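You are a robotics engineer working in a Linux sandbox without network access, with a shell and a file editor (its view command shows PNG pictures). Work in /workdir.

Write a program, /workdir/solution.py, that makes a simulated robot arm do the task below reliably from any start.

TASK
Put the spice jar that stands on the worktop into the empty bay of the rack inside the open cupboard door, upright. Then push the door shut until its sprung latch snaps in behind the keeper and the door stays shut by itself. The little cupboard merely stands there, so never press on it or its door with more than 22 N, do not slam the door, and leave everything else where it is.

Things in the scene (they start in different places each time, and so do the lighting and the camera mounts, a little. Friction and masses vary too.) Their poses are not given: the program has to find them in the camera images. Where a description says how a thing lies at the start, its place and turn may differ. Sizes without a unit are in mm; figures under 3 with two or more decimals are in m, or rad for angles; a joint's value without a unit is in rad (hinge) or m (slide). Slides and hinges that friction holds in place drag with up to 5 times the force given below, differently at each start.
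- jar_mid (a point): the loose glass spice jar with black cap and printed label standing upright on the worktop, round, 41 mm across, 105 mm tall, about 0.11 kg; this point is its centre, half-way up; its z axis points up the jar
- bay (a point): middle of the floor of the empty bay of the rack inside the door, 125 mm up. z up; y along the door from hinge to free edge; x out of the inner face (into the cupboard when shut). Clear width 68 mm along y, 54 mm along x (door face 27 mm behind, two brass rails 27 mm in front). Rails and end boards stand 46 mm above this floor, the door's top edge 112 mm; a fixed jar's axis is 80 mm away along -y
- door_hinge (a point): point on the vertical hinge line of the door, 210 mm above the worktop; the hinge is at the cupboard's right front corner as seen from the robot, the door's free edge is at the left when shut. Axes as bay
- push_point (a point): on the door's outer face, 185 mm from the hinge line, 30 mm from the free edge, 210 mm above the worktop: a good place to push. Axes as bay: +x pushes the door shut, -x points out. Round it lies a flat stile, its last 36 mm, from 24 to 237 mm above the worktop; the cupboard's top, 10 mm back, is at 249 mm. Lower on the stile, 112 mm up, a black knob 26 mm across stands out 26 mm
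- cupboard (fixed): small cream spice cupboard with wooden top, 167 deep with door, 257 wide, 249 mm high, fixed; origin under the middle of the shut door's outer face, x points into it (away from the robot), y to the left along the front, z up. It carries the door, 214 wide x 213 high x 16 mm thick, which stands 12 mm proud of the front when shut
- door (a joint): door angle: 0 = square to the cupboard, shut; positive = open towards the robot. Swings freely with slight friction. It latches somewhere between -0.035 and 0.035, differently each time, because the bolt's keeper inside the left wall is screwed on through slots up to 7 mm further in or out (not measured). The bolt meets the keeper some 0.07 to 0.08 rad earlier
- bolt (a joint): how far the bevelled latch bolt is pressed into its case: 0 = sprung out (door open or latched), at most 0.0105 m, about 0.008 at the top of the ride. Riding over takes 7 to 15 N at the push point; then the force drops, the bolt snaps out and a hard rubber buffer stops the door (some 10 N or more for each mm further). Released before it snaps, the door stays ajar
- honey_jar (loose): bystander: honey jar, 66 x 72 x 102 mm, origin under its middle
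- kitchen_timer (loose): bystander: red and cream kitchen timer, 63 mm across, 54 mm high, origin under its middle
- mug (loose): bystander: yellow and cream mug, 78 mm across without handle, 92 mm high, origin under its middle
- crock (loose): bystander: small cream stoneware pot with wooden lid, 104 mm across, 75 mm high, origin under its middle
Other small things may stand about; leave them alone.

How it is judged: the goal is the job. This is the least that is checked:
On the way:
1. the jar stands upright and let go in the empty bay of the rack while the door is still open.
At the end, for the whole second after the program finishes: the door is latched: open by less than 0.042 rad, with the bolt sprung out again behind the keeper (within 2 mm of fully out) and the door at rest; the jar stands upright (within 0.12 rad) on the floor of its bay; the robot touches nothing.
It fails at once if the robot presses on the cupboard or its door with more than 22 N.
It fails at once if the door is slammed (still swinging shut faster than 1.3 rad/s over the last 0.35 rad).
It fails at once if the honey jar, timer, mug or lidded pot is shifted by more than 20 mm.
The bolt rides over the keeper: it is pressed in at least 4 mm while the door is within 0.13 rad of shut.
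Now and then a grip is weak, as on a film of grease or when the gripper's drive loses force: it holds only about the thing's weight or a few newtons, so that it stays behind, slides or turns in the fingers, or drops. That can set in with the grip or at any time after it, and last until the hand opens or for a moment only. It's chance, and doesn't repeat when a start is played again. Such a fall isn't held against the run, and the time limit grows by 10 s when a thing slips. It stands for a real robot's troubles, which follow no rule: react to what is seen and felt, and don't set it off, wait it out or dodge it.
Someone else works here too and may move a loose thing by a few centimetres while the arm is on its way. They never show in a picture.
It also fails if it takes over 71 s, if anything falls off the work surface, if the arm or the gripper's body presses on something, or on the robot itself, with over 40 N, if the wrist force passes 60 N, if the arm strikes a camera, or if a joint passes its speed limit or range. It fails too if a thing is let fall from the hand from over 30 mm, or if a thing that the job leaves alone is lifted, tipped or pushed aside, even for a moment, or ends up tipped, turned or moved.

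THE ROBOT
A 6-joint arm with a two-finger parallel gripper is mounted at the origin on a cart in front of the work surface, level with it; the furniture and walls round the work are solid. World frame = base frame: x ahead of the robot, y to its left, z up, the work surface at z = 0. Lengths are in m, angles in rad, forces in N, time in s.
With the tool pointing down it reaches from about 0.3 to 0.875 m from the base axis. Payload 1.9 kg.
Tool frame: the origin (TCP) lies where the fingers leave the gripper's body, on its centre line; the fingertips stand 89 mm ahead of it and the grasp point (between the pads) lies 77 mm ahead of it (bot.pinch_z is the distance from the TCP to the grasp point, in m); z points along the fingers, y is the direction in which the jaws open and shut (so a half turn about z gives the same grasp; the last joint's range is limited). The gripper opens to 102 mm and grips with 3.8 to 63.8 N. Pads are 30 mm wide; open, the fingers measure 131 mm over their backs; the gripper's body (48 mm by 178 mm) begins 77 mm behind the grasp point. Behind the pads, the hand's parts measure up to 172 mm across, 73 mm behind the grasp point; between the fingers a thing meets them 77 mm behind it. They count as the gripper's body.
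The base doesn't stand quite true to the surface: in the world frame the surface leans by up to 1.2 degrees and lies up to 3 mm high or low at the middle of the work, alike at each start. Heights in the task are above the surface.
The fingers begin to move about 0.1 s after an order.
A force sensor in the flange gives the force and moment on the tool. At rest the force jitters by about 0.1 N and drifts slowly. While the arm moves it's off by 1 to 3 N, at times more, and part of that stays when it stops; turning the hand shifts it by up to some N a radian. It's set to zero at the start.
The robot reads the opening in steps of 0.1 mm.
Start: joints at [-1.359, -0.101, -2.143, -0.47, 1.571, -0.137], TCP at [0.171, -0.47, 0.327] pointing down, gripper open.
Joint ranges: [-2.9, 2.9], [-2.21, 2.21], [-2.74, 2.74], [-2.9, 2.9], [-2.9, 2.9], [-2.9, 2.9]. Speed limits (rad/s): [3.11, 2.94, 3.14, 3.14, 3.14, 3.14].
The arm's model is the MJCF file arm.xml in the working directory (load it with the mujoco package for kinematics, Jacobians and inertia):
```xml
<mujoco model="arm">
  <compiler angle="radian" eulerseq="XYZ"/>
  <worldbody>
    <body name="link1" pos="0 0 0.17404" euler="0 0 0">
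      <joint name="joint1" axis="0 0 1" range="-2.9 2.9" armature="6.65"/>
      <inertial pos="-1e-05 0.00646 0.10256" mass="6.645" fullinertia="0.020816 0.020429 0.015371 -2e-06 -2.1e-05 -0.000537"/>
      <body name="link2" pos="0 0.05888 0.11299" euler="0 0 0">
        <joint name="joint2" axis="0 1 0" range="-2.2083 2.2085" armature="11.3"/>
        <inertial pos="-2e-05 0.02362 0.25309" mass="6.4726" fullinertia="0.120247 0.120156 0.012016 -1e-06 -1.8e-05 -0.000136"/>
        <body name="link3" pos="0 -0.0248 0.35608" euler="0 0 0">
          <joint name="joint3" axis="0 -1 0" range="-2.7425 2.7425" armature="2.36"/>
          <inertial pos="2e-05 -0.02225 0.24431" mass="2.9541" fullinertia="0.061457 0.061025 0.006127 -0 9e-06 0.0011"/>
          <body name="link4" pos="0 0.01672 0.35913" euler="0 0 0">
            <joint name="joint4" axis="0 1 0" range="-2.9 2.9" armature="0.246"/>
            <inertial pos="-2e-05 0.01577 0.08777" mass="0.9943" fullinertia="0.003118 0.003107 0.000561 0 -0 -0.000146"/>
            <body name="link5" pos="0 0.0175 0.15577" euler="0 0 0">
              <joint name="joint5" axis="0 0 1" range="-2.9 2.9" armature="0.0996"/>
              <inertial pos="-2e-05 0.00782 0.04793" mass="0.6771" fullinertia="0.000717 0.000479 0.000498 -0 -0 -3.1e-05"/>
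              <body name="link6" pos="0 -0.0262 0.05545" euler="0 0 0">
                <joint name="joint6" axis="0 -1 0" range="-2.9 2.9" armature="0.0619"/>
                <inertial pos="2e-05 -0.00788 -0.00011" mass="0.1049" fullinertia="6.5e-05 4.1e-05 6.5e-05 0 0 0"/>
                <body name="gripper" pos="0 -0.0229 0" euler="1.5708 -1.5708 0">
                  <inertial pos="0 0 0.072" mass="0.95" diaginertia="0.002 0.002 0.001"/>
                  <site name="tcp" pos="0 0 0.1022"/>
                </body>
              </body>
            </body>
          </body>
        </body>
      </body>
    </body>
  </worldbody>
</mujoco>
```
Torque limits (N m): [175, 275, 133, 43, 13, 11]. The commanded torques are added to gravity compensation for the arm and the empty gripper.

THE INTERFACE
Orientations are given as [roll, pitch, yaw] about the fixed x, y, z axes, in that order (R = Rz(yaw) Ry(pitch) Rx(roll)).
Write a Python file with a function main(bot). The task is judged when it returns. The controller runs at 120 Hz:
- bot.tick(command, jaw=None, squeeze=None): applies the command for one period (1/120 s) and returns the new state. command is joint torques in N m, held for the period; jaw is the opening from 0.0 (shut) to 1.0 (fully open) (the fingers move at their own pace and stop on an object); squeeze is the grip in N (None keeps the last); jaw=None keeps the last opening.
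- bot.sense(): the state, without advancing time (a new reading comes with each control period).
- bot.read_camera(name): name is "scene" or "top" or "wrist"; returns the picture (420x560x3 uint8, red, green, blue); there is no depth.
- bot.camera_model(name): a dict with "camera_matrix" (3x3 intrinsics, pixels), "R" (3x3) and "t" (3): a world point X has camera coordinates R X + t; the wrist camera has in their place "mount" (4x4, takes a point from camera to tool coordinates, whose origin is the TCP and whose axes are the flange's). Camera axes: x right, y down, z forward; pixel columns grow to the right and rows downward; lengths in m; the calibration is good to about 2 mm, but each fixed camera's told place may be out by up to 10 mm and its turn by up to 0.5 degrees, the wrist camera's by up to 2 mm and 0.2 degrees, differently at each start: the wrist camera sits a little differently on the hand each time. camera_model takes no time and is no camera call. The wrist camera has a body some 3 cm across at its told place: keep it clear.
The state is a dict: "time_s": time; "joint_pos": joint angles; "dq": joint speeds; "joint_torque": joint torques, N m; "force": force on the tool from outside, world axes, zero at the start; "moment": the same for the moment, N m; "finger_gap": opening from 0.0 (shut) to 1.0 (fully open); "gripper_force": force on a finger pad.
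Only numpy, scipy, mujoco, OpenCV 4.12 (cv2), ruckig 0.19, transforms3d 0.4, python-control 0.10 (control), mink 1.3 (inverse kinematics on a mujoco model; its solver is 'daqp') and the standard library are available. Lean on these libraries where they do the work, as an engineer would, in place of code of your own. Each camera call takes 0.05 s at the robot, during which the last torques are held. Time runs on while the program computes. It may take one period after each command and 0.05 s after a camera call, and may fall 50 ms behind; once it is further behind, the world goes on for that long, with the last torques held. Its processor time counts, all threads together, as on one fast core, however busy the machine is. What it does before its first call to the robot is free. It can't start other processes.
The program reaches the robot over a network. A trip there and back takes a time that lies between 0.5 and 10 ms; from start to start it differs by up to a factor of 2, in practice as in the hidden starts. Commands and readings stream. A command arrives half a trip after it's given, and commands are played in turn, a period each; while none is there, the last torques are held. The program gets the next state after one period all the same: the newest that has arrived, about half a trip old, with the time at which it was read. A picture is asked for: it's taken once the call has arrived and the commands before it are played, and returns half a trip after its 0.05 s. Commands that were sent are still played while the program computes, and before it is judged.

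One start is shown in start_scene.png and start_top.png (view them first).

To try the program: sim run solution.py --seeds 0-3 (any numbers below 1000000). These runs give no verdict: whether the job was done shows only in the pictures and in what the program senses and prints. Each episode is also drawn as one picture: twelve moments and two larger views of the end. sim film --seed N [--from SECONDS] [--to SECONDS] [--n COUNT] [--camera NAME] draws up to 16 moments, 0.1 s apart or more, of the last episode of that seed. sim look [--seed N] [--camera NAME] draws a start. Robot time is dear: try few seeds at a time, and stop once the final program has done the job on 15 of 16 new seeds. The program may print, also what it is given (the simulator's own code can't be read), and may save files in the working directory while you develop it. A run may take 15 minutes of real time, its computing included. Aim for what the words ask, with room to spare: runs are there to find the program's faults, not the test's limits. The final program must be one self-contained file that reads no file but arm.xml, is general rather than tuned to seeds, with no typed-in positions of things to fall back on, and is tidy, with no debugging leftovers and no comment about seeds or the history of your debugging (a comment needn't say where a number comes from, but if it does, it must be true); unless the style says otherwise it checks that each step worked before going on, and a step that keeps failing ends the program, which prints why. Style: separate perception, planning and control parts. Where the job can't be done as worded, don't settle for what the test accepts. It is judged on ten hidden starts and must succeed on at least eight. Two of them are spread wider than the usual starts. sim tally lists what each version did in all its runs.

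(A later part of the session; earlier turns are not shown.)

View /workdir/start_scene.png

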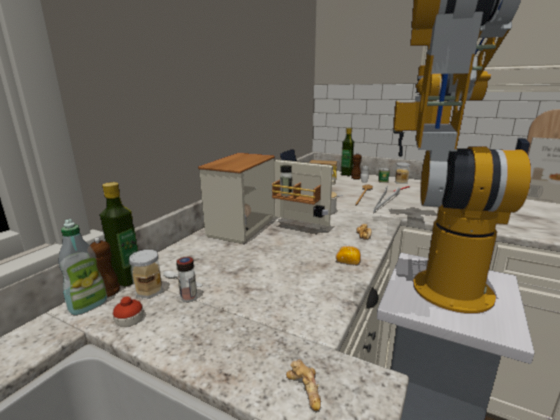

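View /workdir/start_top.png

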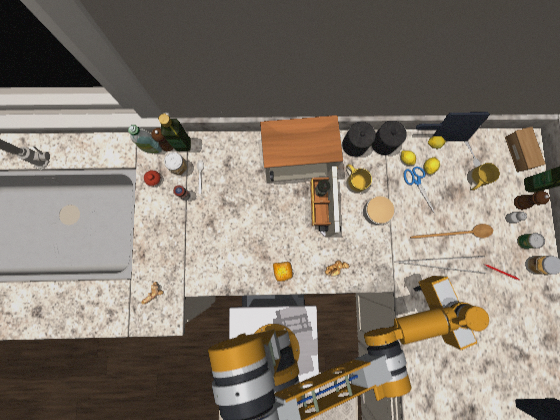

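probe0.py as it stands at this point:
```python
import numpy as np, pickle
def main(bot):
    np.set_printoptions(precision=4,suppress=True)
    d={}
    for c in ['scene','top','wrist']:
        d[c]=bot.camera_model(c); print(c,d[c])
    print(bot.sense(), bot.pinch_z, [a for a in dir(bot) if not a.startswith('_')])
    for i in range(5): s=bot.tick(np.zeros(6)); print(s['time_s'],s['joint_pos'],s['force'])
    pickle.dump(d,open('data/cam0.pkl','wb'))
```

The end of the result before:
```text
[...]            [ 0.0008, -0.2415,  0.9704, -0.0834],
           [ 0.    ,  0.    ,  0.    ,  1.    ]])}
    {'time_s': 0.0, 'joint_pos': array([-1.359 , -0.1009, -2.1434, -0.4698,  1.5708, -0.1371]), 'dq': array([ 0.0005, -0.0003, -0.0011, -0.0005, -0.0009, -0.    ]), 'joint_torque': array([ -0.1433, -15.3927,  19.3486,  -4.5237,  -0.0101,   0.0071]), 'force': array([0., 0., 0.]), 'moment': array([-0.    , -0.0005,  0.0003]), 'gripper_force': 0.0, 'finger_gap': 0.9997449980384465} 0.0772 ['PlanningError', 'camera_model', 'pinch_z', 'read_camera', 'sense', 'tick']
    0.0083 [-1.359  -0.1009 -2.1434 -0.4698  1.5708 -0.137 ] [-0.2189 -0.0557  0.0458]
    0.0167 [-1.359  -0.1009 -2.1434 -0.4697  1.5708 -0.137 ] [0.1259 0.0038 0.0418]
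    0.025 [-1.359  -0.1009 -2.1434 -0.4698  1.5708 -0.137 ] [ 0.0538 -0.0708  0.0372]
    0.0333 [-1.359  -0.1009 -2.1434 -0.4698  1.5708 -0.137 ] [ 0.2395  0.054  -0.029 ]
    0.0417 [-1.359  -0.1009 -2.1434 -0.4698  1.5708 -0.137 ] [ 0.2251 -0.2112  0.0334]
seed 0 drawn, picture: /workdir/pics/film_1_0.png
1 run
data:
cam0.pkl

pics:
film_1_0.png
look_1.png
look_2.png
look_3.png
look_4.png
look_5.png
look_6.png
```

```bash
cd /workdir; cat > /tmp/a.py <<'E'
import numpy as np, cv2, pickle, mujoco, mink, time
np.set_printoptions(precision=3,suppress=True)
d=pickle.load(open('data/cam0.pkl','rb'))
for c in ['top','scene']: print(c,-d[c]['R'].T@d[c]['t'])
def rect(im,c,z,s=1500):
    K,R,t=c['camera_matrix'],c['R'],c['t']
    A=np.array([[0,-1/s,0.85],[-1/s,0,0.6],[0,0,z],[0,0,1]])
    H=K@np.c_[R,t]@A
    o=cv2.warpPerspective(im,H,(int(1.1*s),int(0.75*s)),flags=cv2.WARP_INVERSE_MAP|cv2.INTER_CUBIC)
    for x in np.arange(.2,.81,.1): cv2.line(o,(0,int((.85-x)*s)),(5000,int((.85-x)*s)),(255,0,0),1); cv2.putText(o,'%.1f'%x,(0,int((.85-x)*s)),0,.6,(0,0,255),2)
    for y in np.arange(-.4,.6,.1): cv2.line(o,(int((.6-y)*s),0),(int((.6-y)*s),5000),(255,0,0),1); cv2.putText(o,'%.1f'%y,(int((.6-y)*s),20),0,.6,(0,0,255),2)
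    return o
im=cv2.imread('looks/top_0.png')
cv2.imwrite('m0.png',rect(im,d['top'],0))
m=mujoco.MjModel.from_xml_path('arm.xml'); dd=mujoco.MjData(m)
dd.qpos[:]=[-1.359, -0.101, -2.143, -0.47, 1.571, -0.137]; mujoco.mj_forward(m,dd)
print(dd.xpos, dd.site_xpos, dd.site_xmat.reshape(3,3)); M=np.zeros((6,6)); 
print(mujoco.__version__, mujoco.mj_fullM.__doc__)
E
python /tmp/a.py
```

View /workdir/m0.png

View /workdir/pics/film_1_0.png

```text
top [ 0.311 -0.012  1.443]
scene [0.044 0.84  0.494]
[[ 0.     0.     0.   ]
 [ 0.     0.     0.174]
 [ 0.058  0.012  0.287]
 [ 0.026  0.042  0.641]
 [ 0.109 -0.267  0.478]
 [ 0.159 -0.416  0.478]
 [ 0.171 -0.47   0.452]
 [ 0.171 -0.47   0.429]] [[ 0.171 -0.47   0.327]] [[ 0.342 -0.94  -0.   ]
 [-0.94  -0.342  0.001]
 [-0.001 -0.    -1.   ]]
3.10.0 mj_fullM(m: mujoco._structs.MjModel, d: mujoco._structs.MjData, dst: typing.Annotated[numpy.typing.NDArray[numpy.float64], "[m, n]", "flags.writeable", "flags.c_contiguous"]) -> None

Convert sparse inertia matrix into full (i.e. dense) matrix.
```

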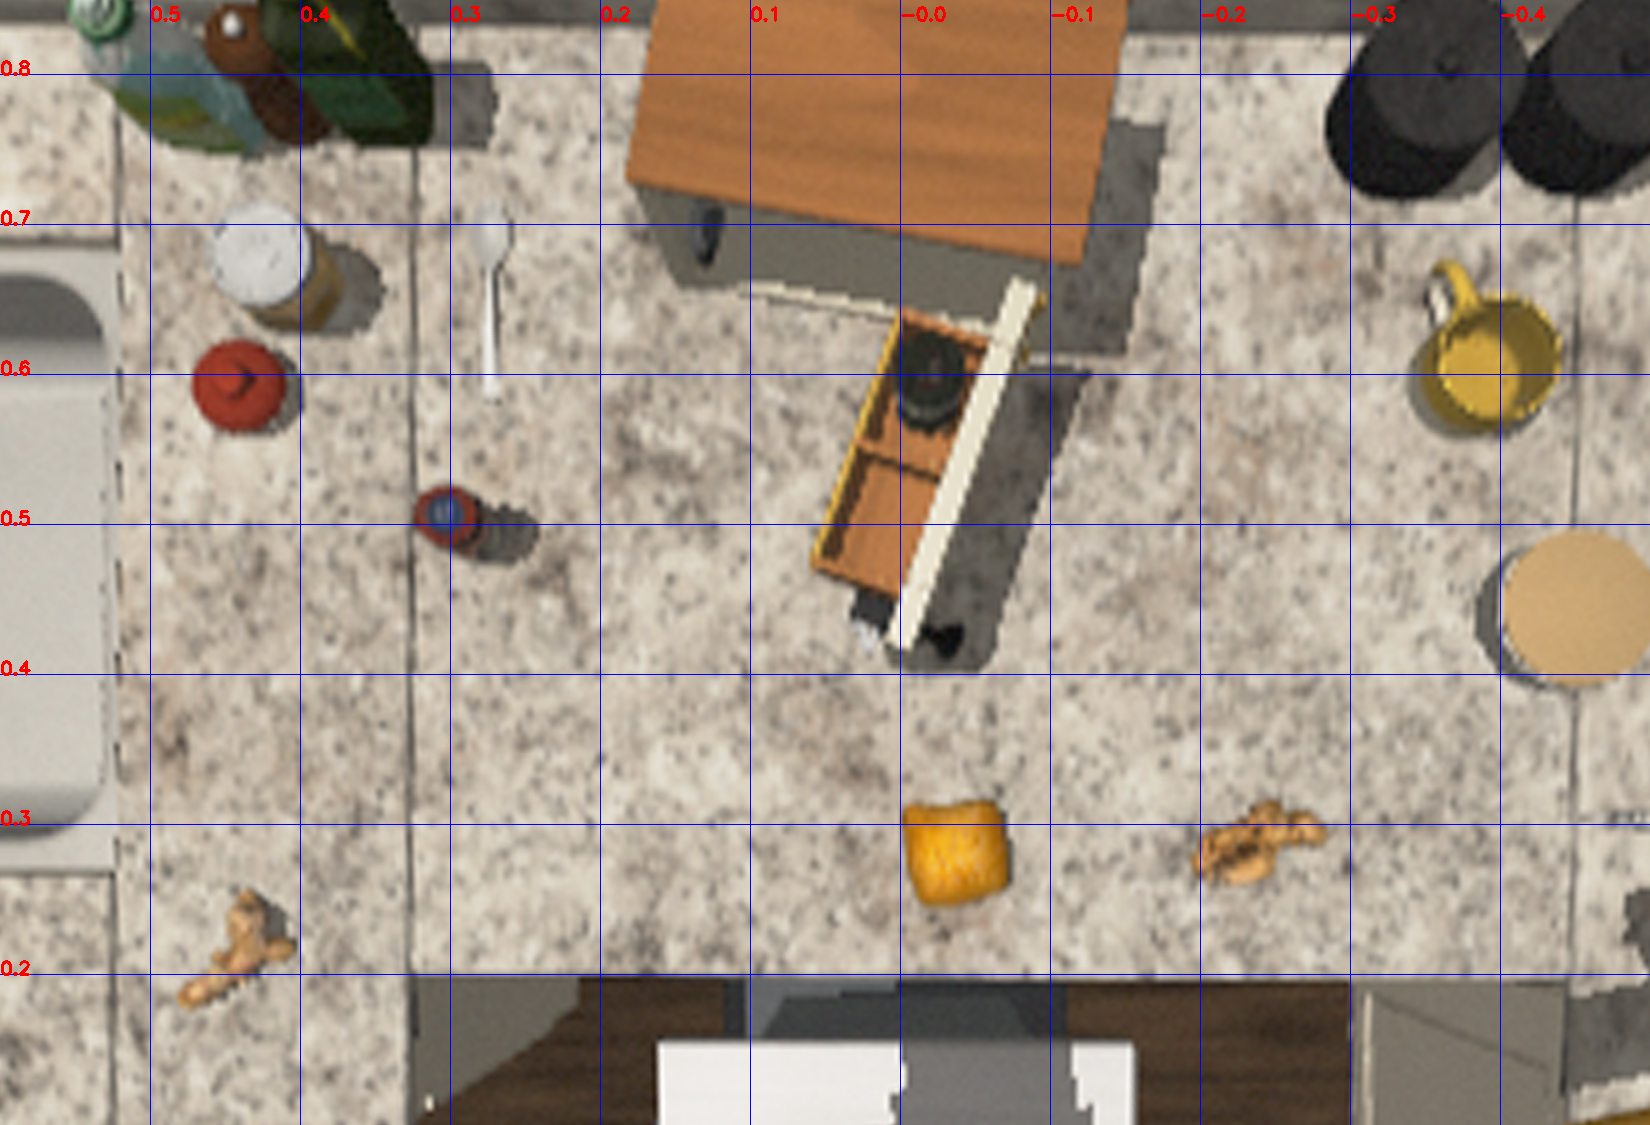

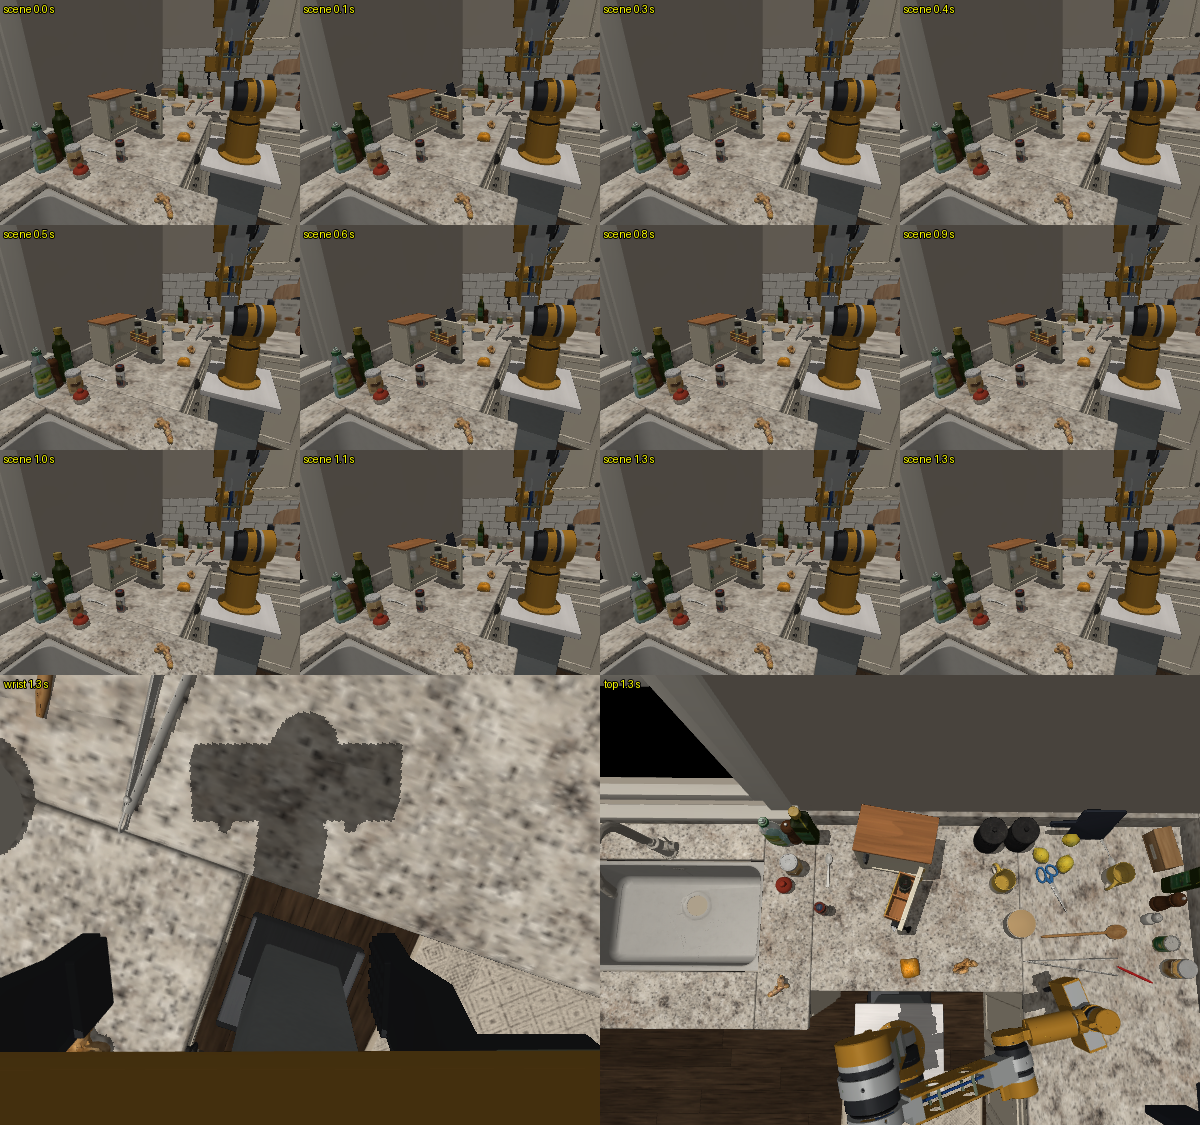

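```bash
cd /workdir; cat > ctl.py <<'E'
import cv2
import mink
import mujoco
import numpy as np
from ruckig import InputParameter, Ruckig, Trajectory
from scipy.spatial.transform import Rotation
DT=1/120
def tool_down(yaw,tilt=0.0):
    return Rotation.from_euler('ZYX',[yaw,tilt,np.pi]).as_matrix()
class Kin:
    def __init__(s):
        s.m=mujoco.MjModel.from_xml_path('arm.xml'); s.d=mujoco.MjData(s.m)
        s.cfg=mink.Configuration(s.m); s.task=mink.FrameTask('tcp','site',1.0,0.3); s.M=np.zeros((6,6))
    def fk(s,q):
        s.d.qpos[:]=q; mujoco.mj_kinematics(s.m,s.d)
        return s.d.site_xpos[0].copy(), s.d.site_xmat[0].reshape(3,3).copy()
    def ik(s,p,R,q,n=30):
        s.cfg.update(q); s.task.set_target(mink.SE3.from_rotation_and_translation(mink.SO3.from_matrix(R),p))
        for i in range(n):
            v=mink.solve_ik(s.cfg,[s.task],1.0,'daqp',damping=1e-6,limits=[])
            k=np.abs(v).max(); s.cfg.integrate_inplace(v/max(1,k/0.3),1.0)
            if k<2e-3: break
        return s.cfg.q.copy()
    def dyn(s,q,dq):
        s.d.qpos[:]=q; s.d.qvel[:]=0; mujoco.mj_forward(s.m,s.d); g=s.d.qfrc_bias.copy()
        s.d.qvel[:]=dq; mujoco.mj_forward(s.m,s.d); mujoco.mj_fullM(s.m,s.d,s.M)
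        return s.M, s.d.qfrc_bias-g
def profile(L,v,a,j):
    i=InputParameter(1); i.current_position=[0]; i.target_position=[L]; i.max_velocity=[v]; i.max_acceleration=[a]; i.max_jerk=[j]
    t=Trajectory(1); Ruckig(1).calculate(i,t)
    return [t.at_time(min(k*DT,t.duration))[0][0]/L for k in range(1,int(t.duration/DT)+2)]
class Arm:
    def __init__(s,bot,kin):
        s.bot=bot; s.k=kin; s.st=bot.sense(); q=s.st['joint_pos']; s.h=[q.copy()]*4; s.I=np.zeros(6); s.log=[]; s.jaw=None; s.sq=None
        s.p,s.R=kin.fk(q)
    def step(s,q):
        s.h=s.h[1:]+[q]; h=s.h
        acc=(h[3]-2*h[2]+h[1])/DT**2; vel=(h[2]-h[0])/(2*DT); ref=h[1]
        M,c=s.k.dyn(q,vel); e=ref-s.st['joint_pos']; de=vel-s.st['dq']
        fb=M@(350*e+30*de)+np.array([0,0,0,20,20,15])*e+np.array([0,0,0,.5,.5,.4])*de
        s.I+=DT*5*(M@(350*e)+np.array([0,0,0,20,20,15])*e)
        tau=M@acc+c+fb+s.I
        s.st=s.bot.tick(tau,jaw=s.jaw,squeeze=s.sq); t=s.st
        s.log.append(np.r_[t['time_s'],ref,t['joint_pos'],t['dq'],tau,M@acc+c,t['force'],t['moment'],t['finger_gap'],t['gripper_force']])
    def hold(s,T):
        for i in range(int(T/DT)): s.step(s.h[-1])
    def movej(s,p,R):
        q0=s.h[-1]; q1=s.k.ik(p,R,q0); L=np.abs(q1-q0).max()
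        for u in profile(L,1.3,3,20): s.step(q0+u*(q1-q0))
        s.p,s.R=p,R
    def movel(s,p,R,v=.25):
        p0,R0=s.p,s.R; w=Rotation.from_matrix(R@R0.T).as_rotvec(); L=max(np.linalg.norm(p-p0),np.linalg.norm(w)*.17)
        for u in profile(L,v,.7,5): s.step(s.k.ik(p0+u*(p-p0),Rotation.from_rotvec(u*w).as_matrix()@R0,s.h[-1]))
        s.p,s.R=p,R
    def look(s,name):
        s.st=s.bot.tick(s.I); q=s.st['joint_pos']; im=s.bot.read_camera(name); s.st=s.bot.sense(); c=s.bot.camera_model(name)
        return dict(name=name,im=im,cam=c,q=q,q2=s.st['joint_pos'],t=s.st['time_s'],fk=s.k.fk(q))
E
cat ctl.py > probe1.py; cat >> probe1.py <<'E'
import pickle
def main(bot):
    k=Kin(); a=Arm(bot,k); V=[a.look('top'),a.look('scene')]
    def go(p,yaw,tilt=0,j=False):
        (a.movej if j else a.movel)(np.array(p),tool_down(yaw,tilt)); a.hold(.4); V.append(a.look('wrist'))
    go([.50,0.0,.42],0,j=True)
    go([.62,0.0,.45],0)
    go([.50,-.04,.37],1.2)
    go([.50,.03,.37],1.2)
    go([.48,.12,.37],1.2,.4)
    go([.52,-.05,.38],-1.6)
    go([.47,.28,.37],0)
    go([.47,.28,.24],0)
    a.jaw=0.0; a.hold(1.5); V.append(a.look('wrist')); V.append(a.look('scene'))
    go([.47,.28,.24],1.57); V.append(a.look('scene'))
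    pickle.dump((V,np.array(a.log)),open('data/p1.pkl','wb'))
E
sim run probe1.py --seeds 0
python -c "
import pickle,cv2,numpy as np
V,L=pickle.load(open('data/p1.pkl','rb'))
ims=[v['im'][...,::-1] for v in V[2:]]
cv2.imwrite('m0.png',np.vstack([np.hstack(ims[i*3:i*3+3]) for i in range(4)]))
for v in V: print(v['t'],np.abs(v['q2']-v['q']).max())
import matplotlib
"
```

View /workdir/m0.png

```text
seed 0: ran (19.57 s)
  peaks (forces smoothed over 0.04 s; joint_speed as a share of its limit): {'wrist_N': 1.71, 'joint_speed': 0.51}
seed 0 drawn, picture: /workdir/pics/film_2_0.png
1 run
0.0583 5.623484128144951e-05
0.1167 8.176691101757783e-05
2.1 2.450286879263075e-05
3.5583 5.265053474656778e-05
5.3333 5.185035772869995e-05
6.5833 9.845094084504069e-05
7.925 3.041872686312952e-05
10.7917 3.046122754263303e-05
13.0917 8.064300586543491e-05
14.575 8.395238586472731e-05
16.1333 3.318339656877001e-05
16.1917 5.76832055205756e-05
18.2167 3.082087320804838e-05
18.275 4.2084900356842425e-05
```

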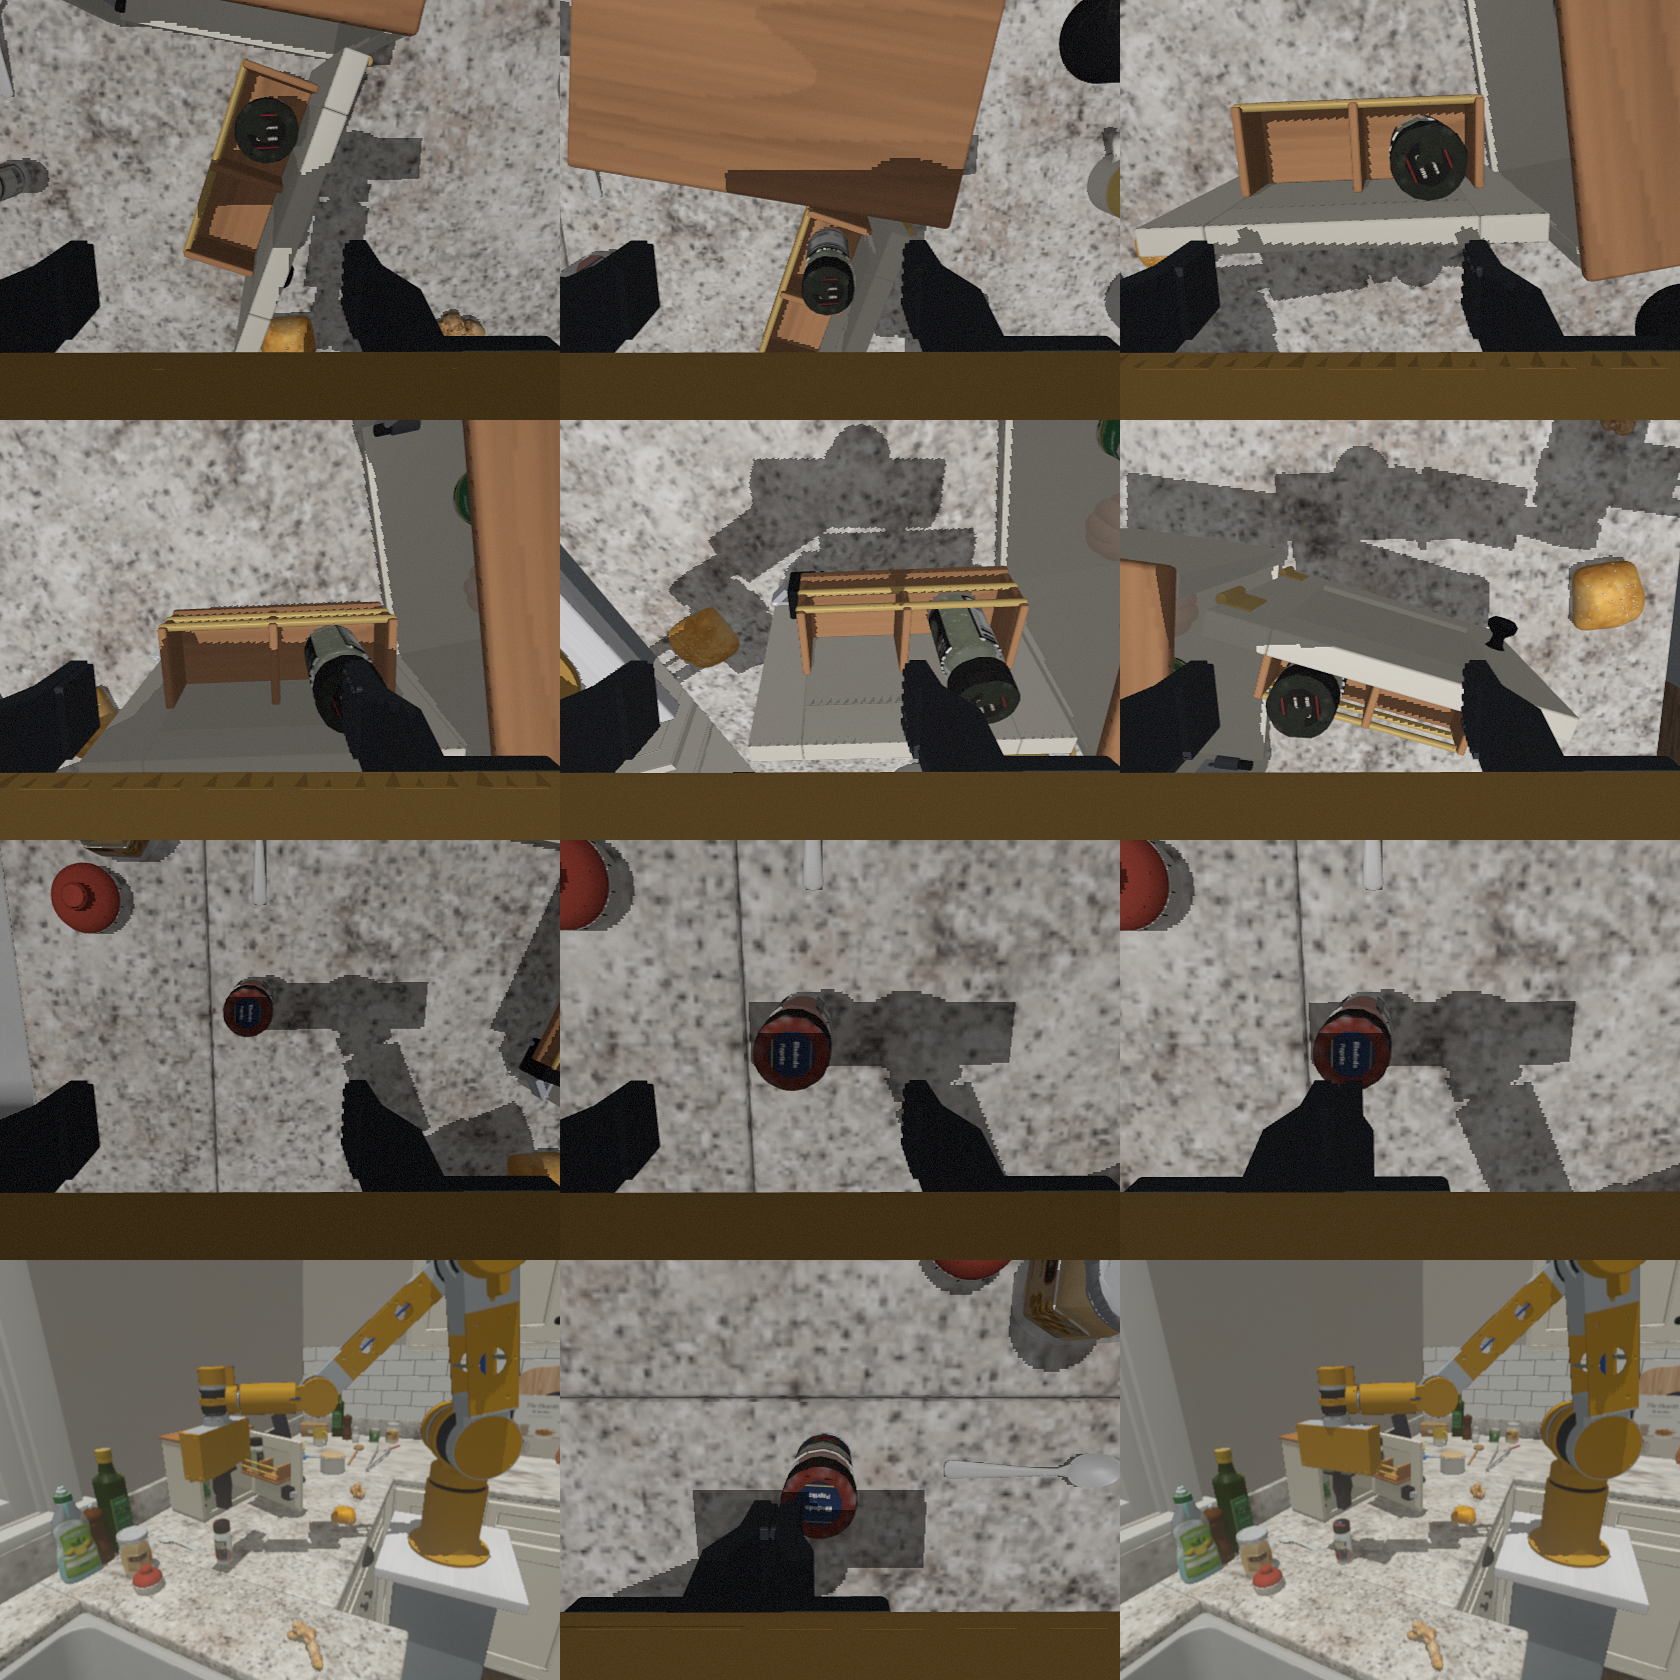

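```bash
cd /workdir; cat > /tmp/b.py <<'E'
import pickle,numpy as np,matplotlib; matplotlib.use('Agg'); import matplotlib.pyplot as P,sys
sys.path.insert(0,'.')
from ctl import *
V,L=pickle.load(open('data/p1.pkl','rb')); t=L[:,0]; k=Kin()
f,a=P.subplots(6,2,figsize=(18,14))
e=np.array([k.fk(r[7:13])[0]-k.fk(r[1:7])[0] for r in L])
a[0,0].plot(t,e*1e3);a[1,0].plot(t,L[:,7:13]-L[:,1:7]);a[2,0].plot(t,L[:,31:34]);a[3,0].plot(t,L[:,37]);a[4,0].plot(t[1:],np.diff(t));a[5,0].plot(t,L[:,34:37])
for j in range(6): a[j,1].plot(L[:,13+j],L[:,19+j]-L[:,25+j],'.',ms=2)
P.tight_layout();P.savefig('m0.png')
E
python /tmp/b.py
```

View /workdir/m0.png

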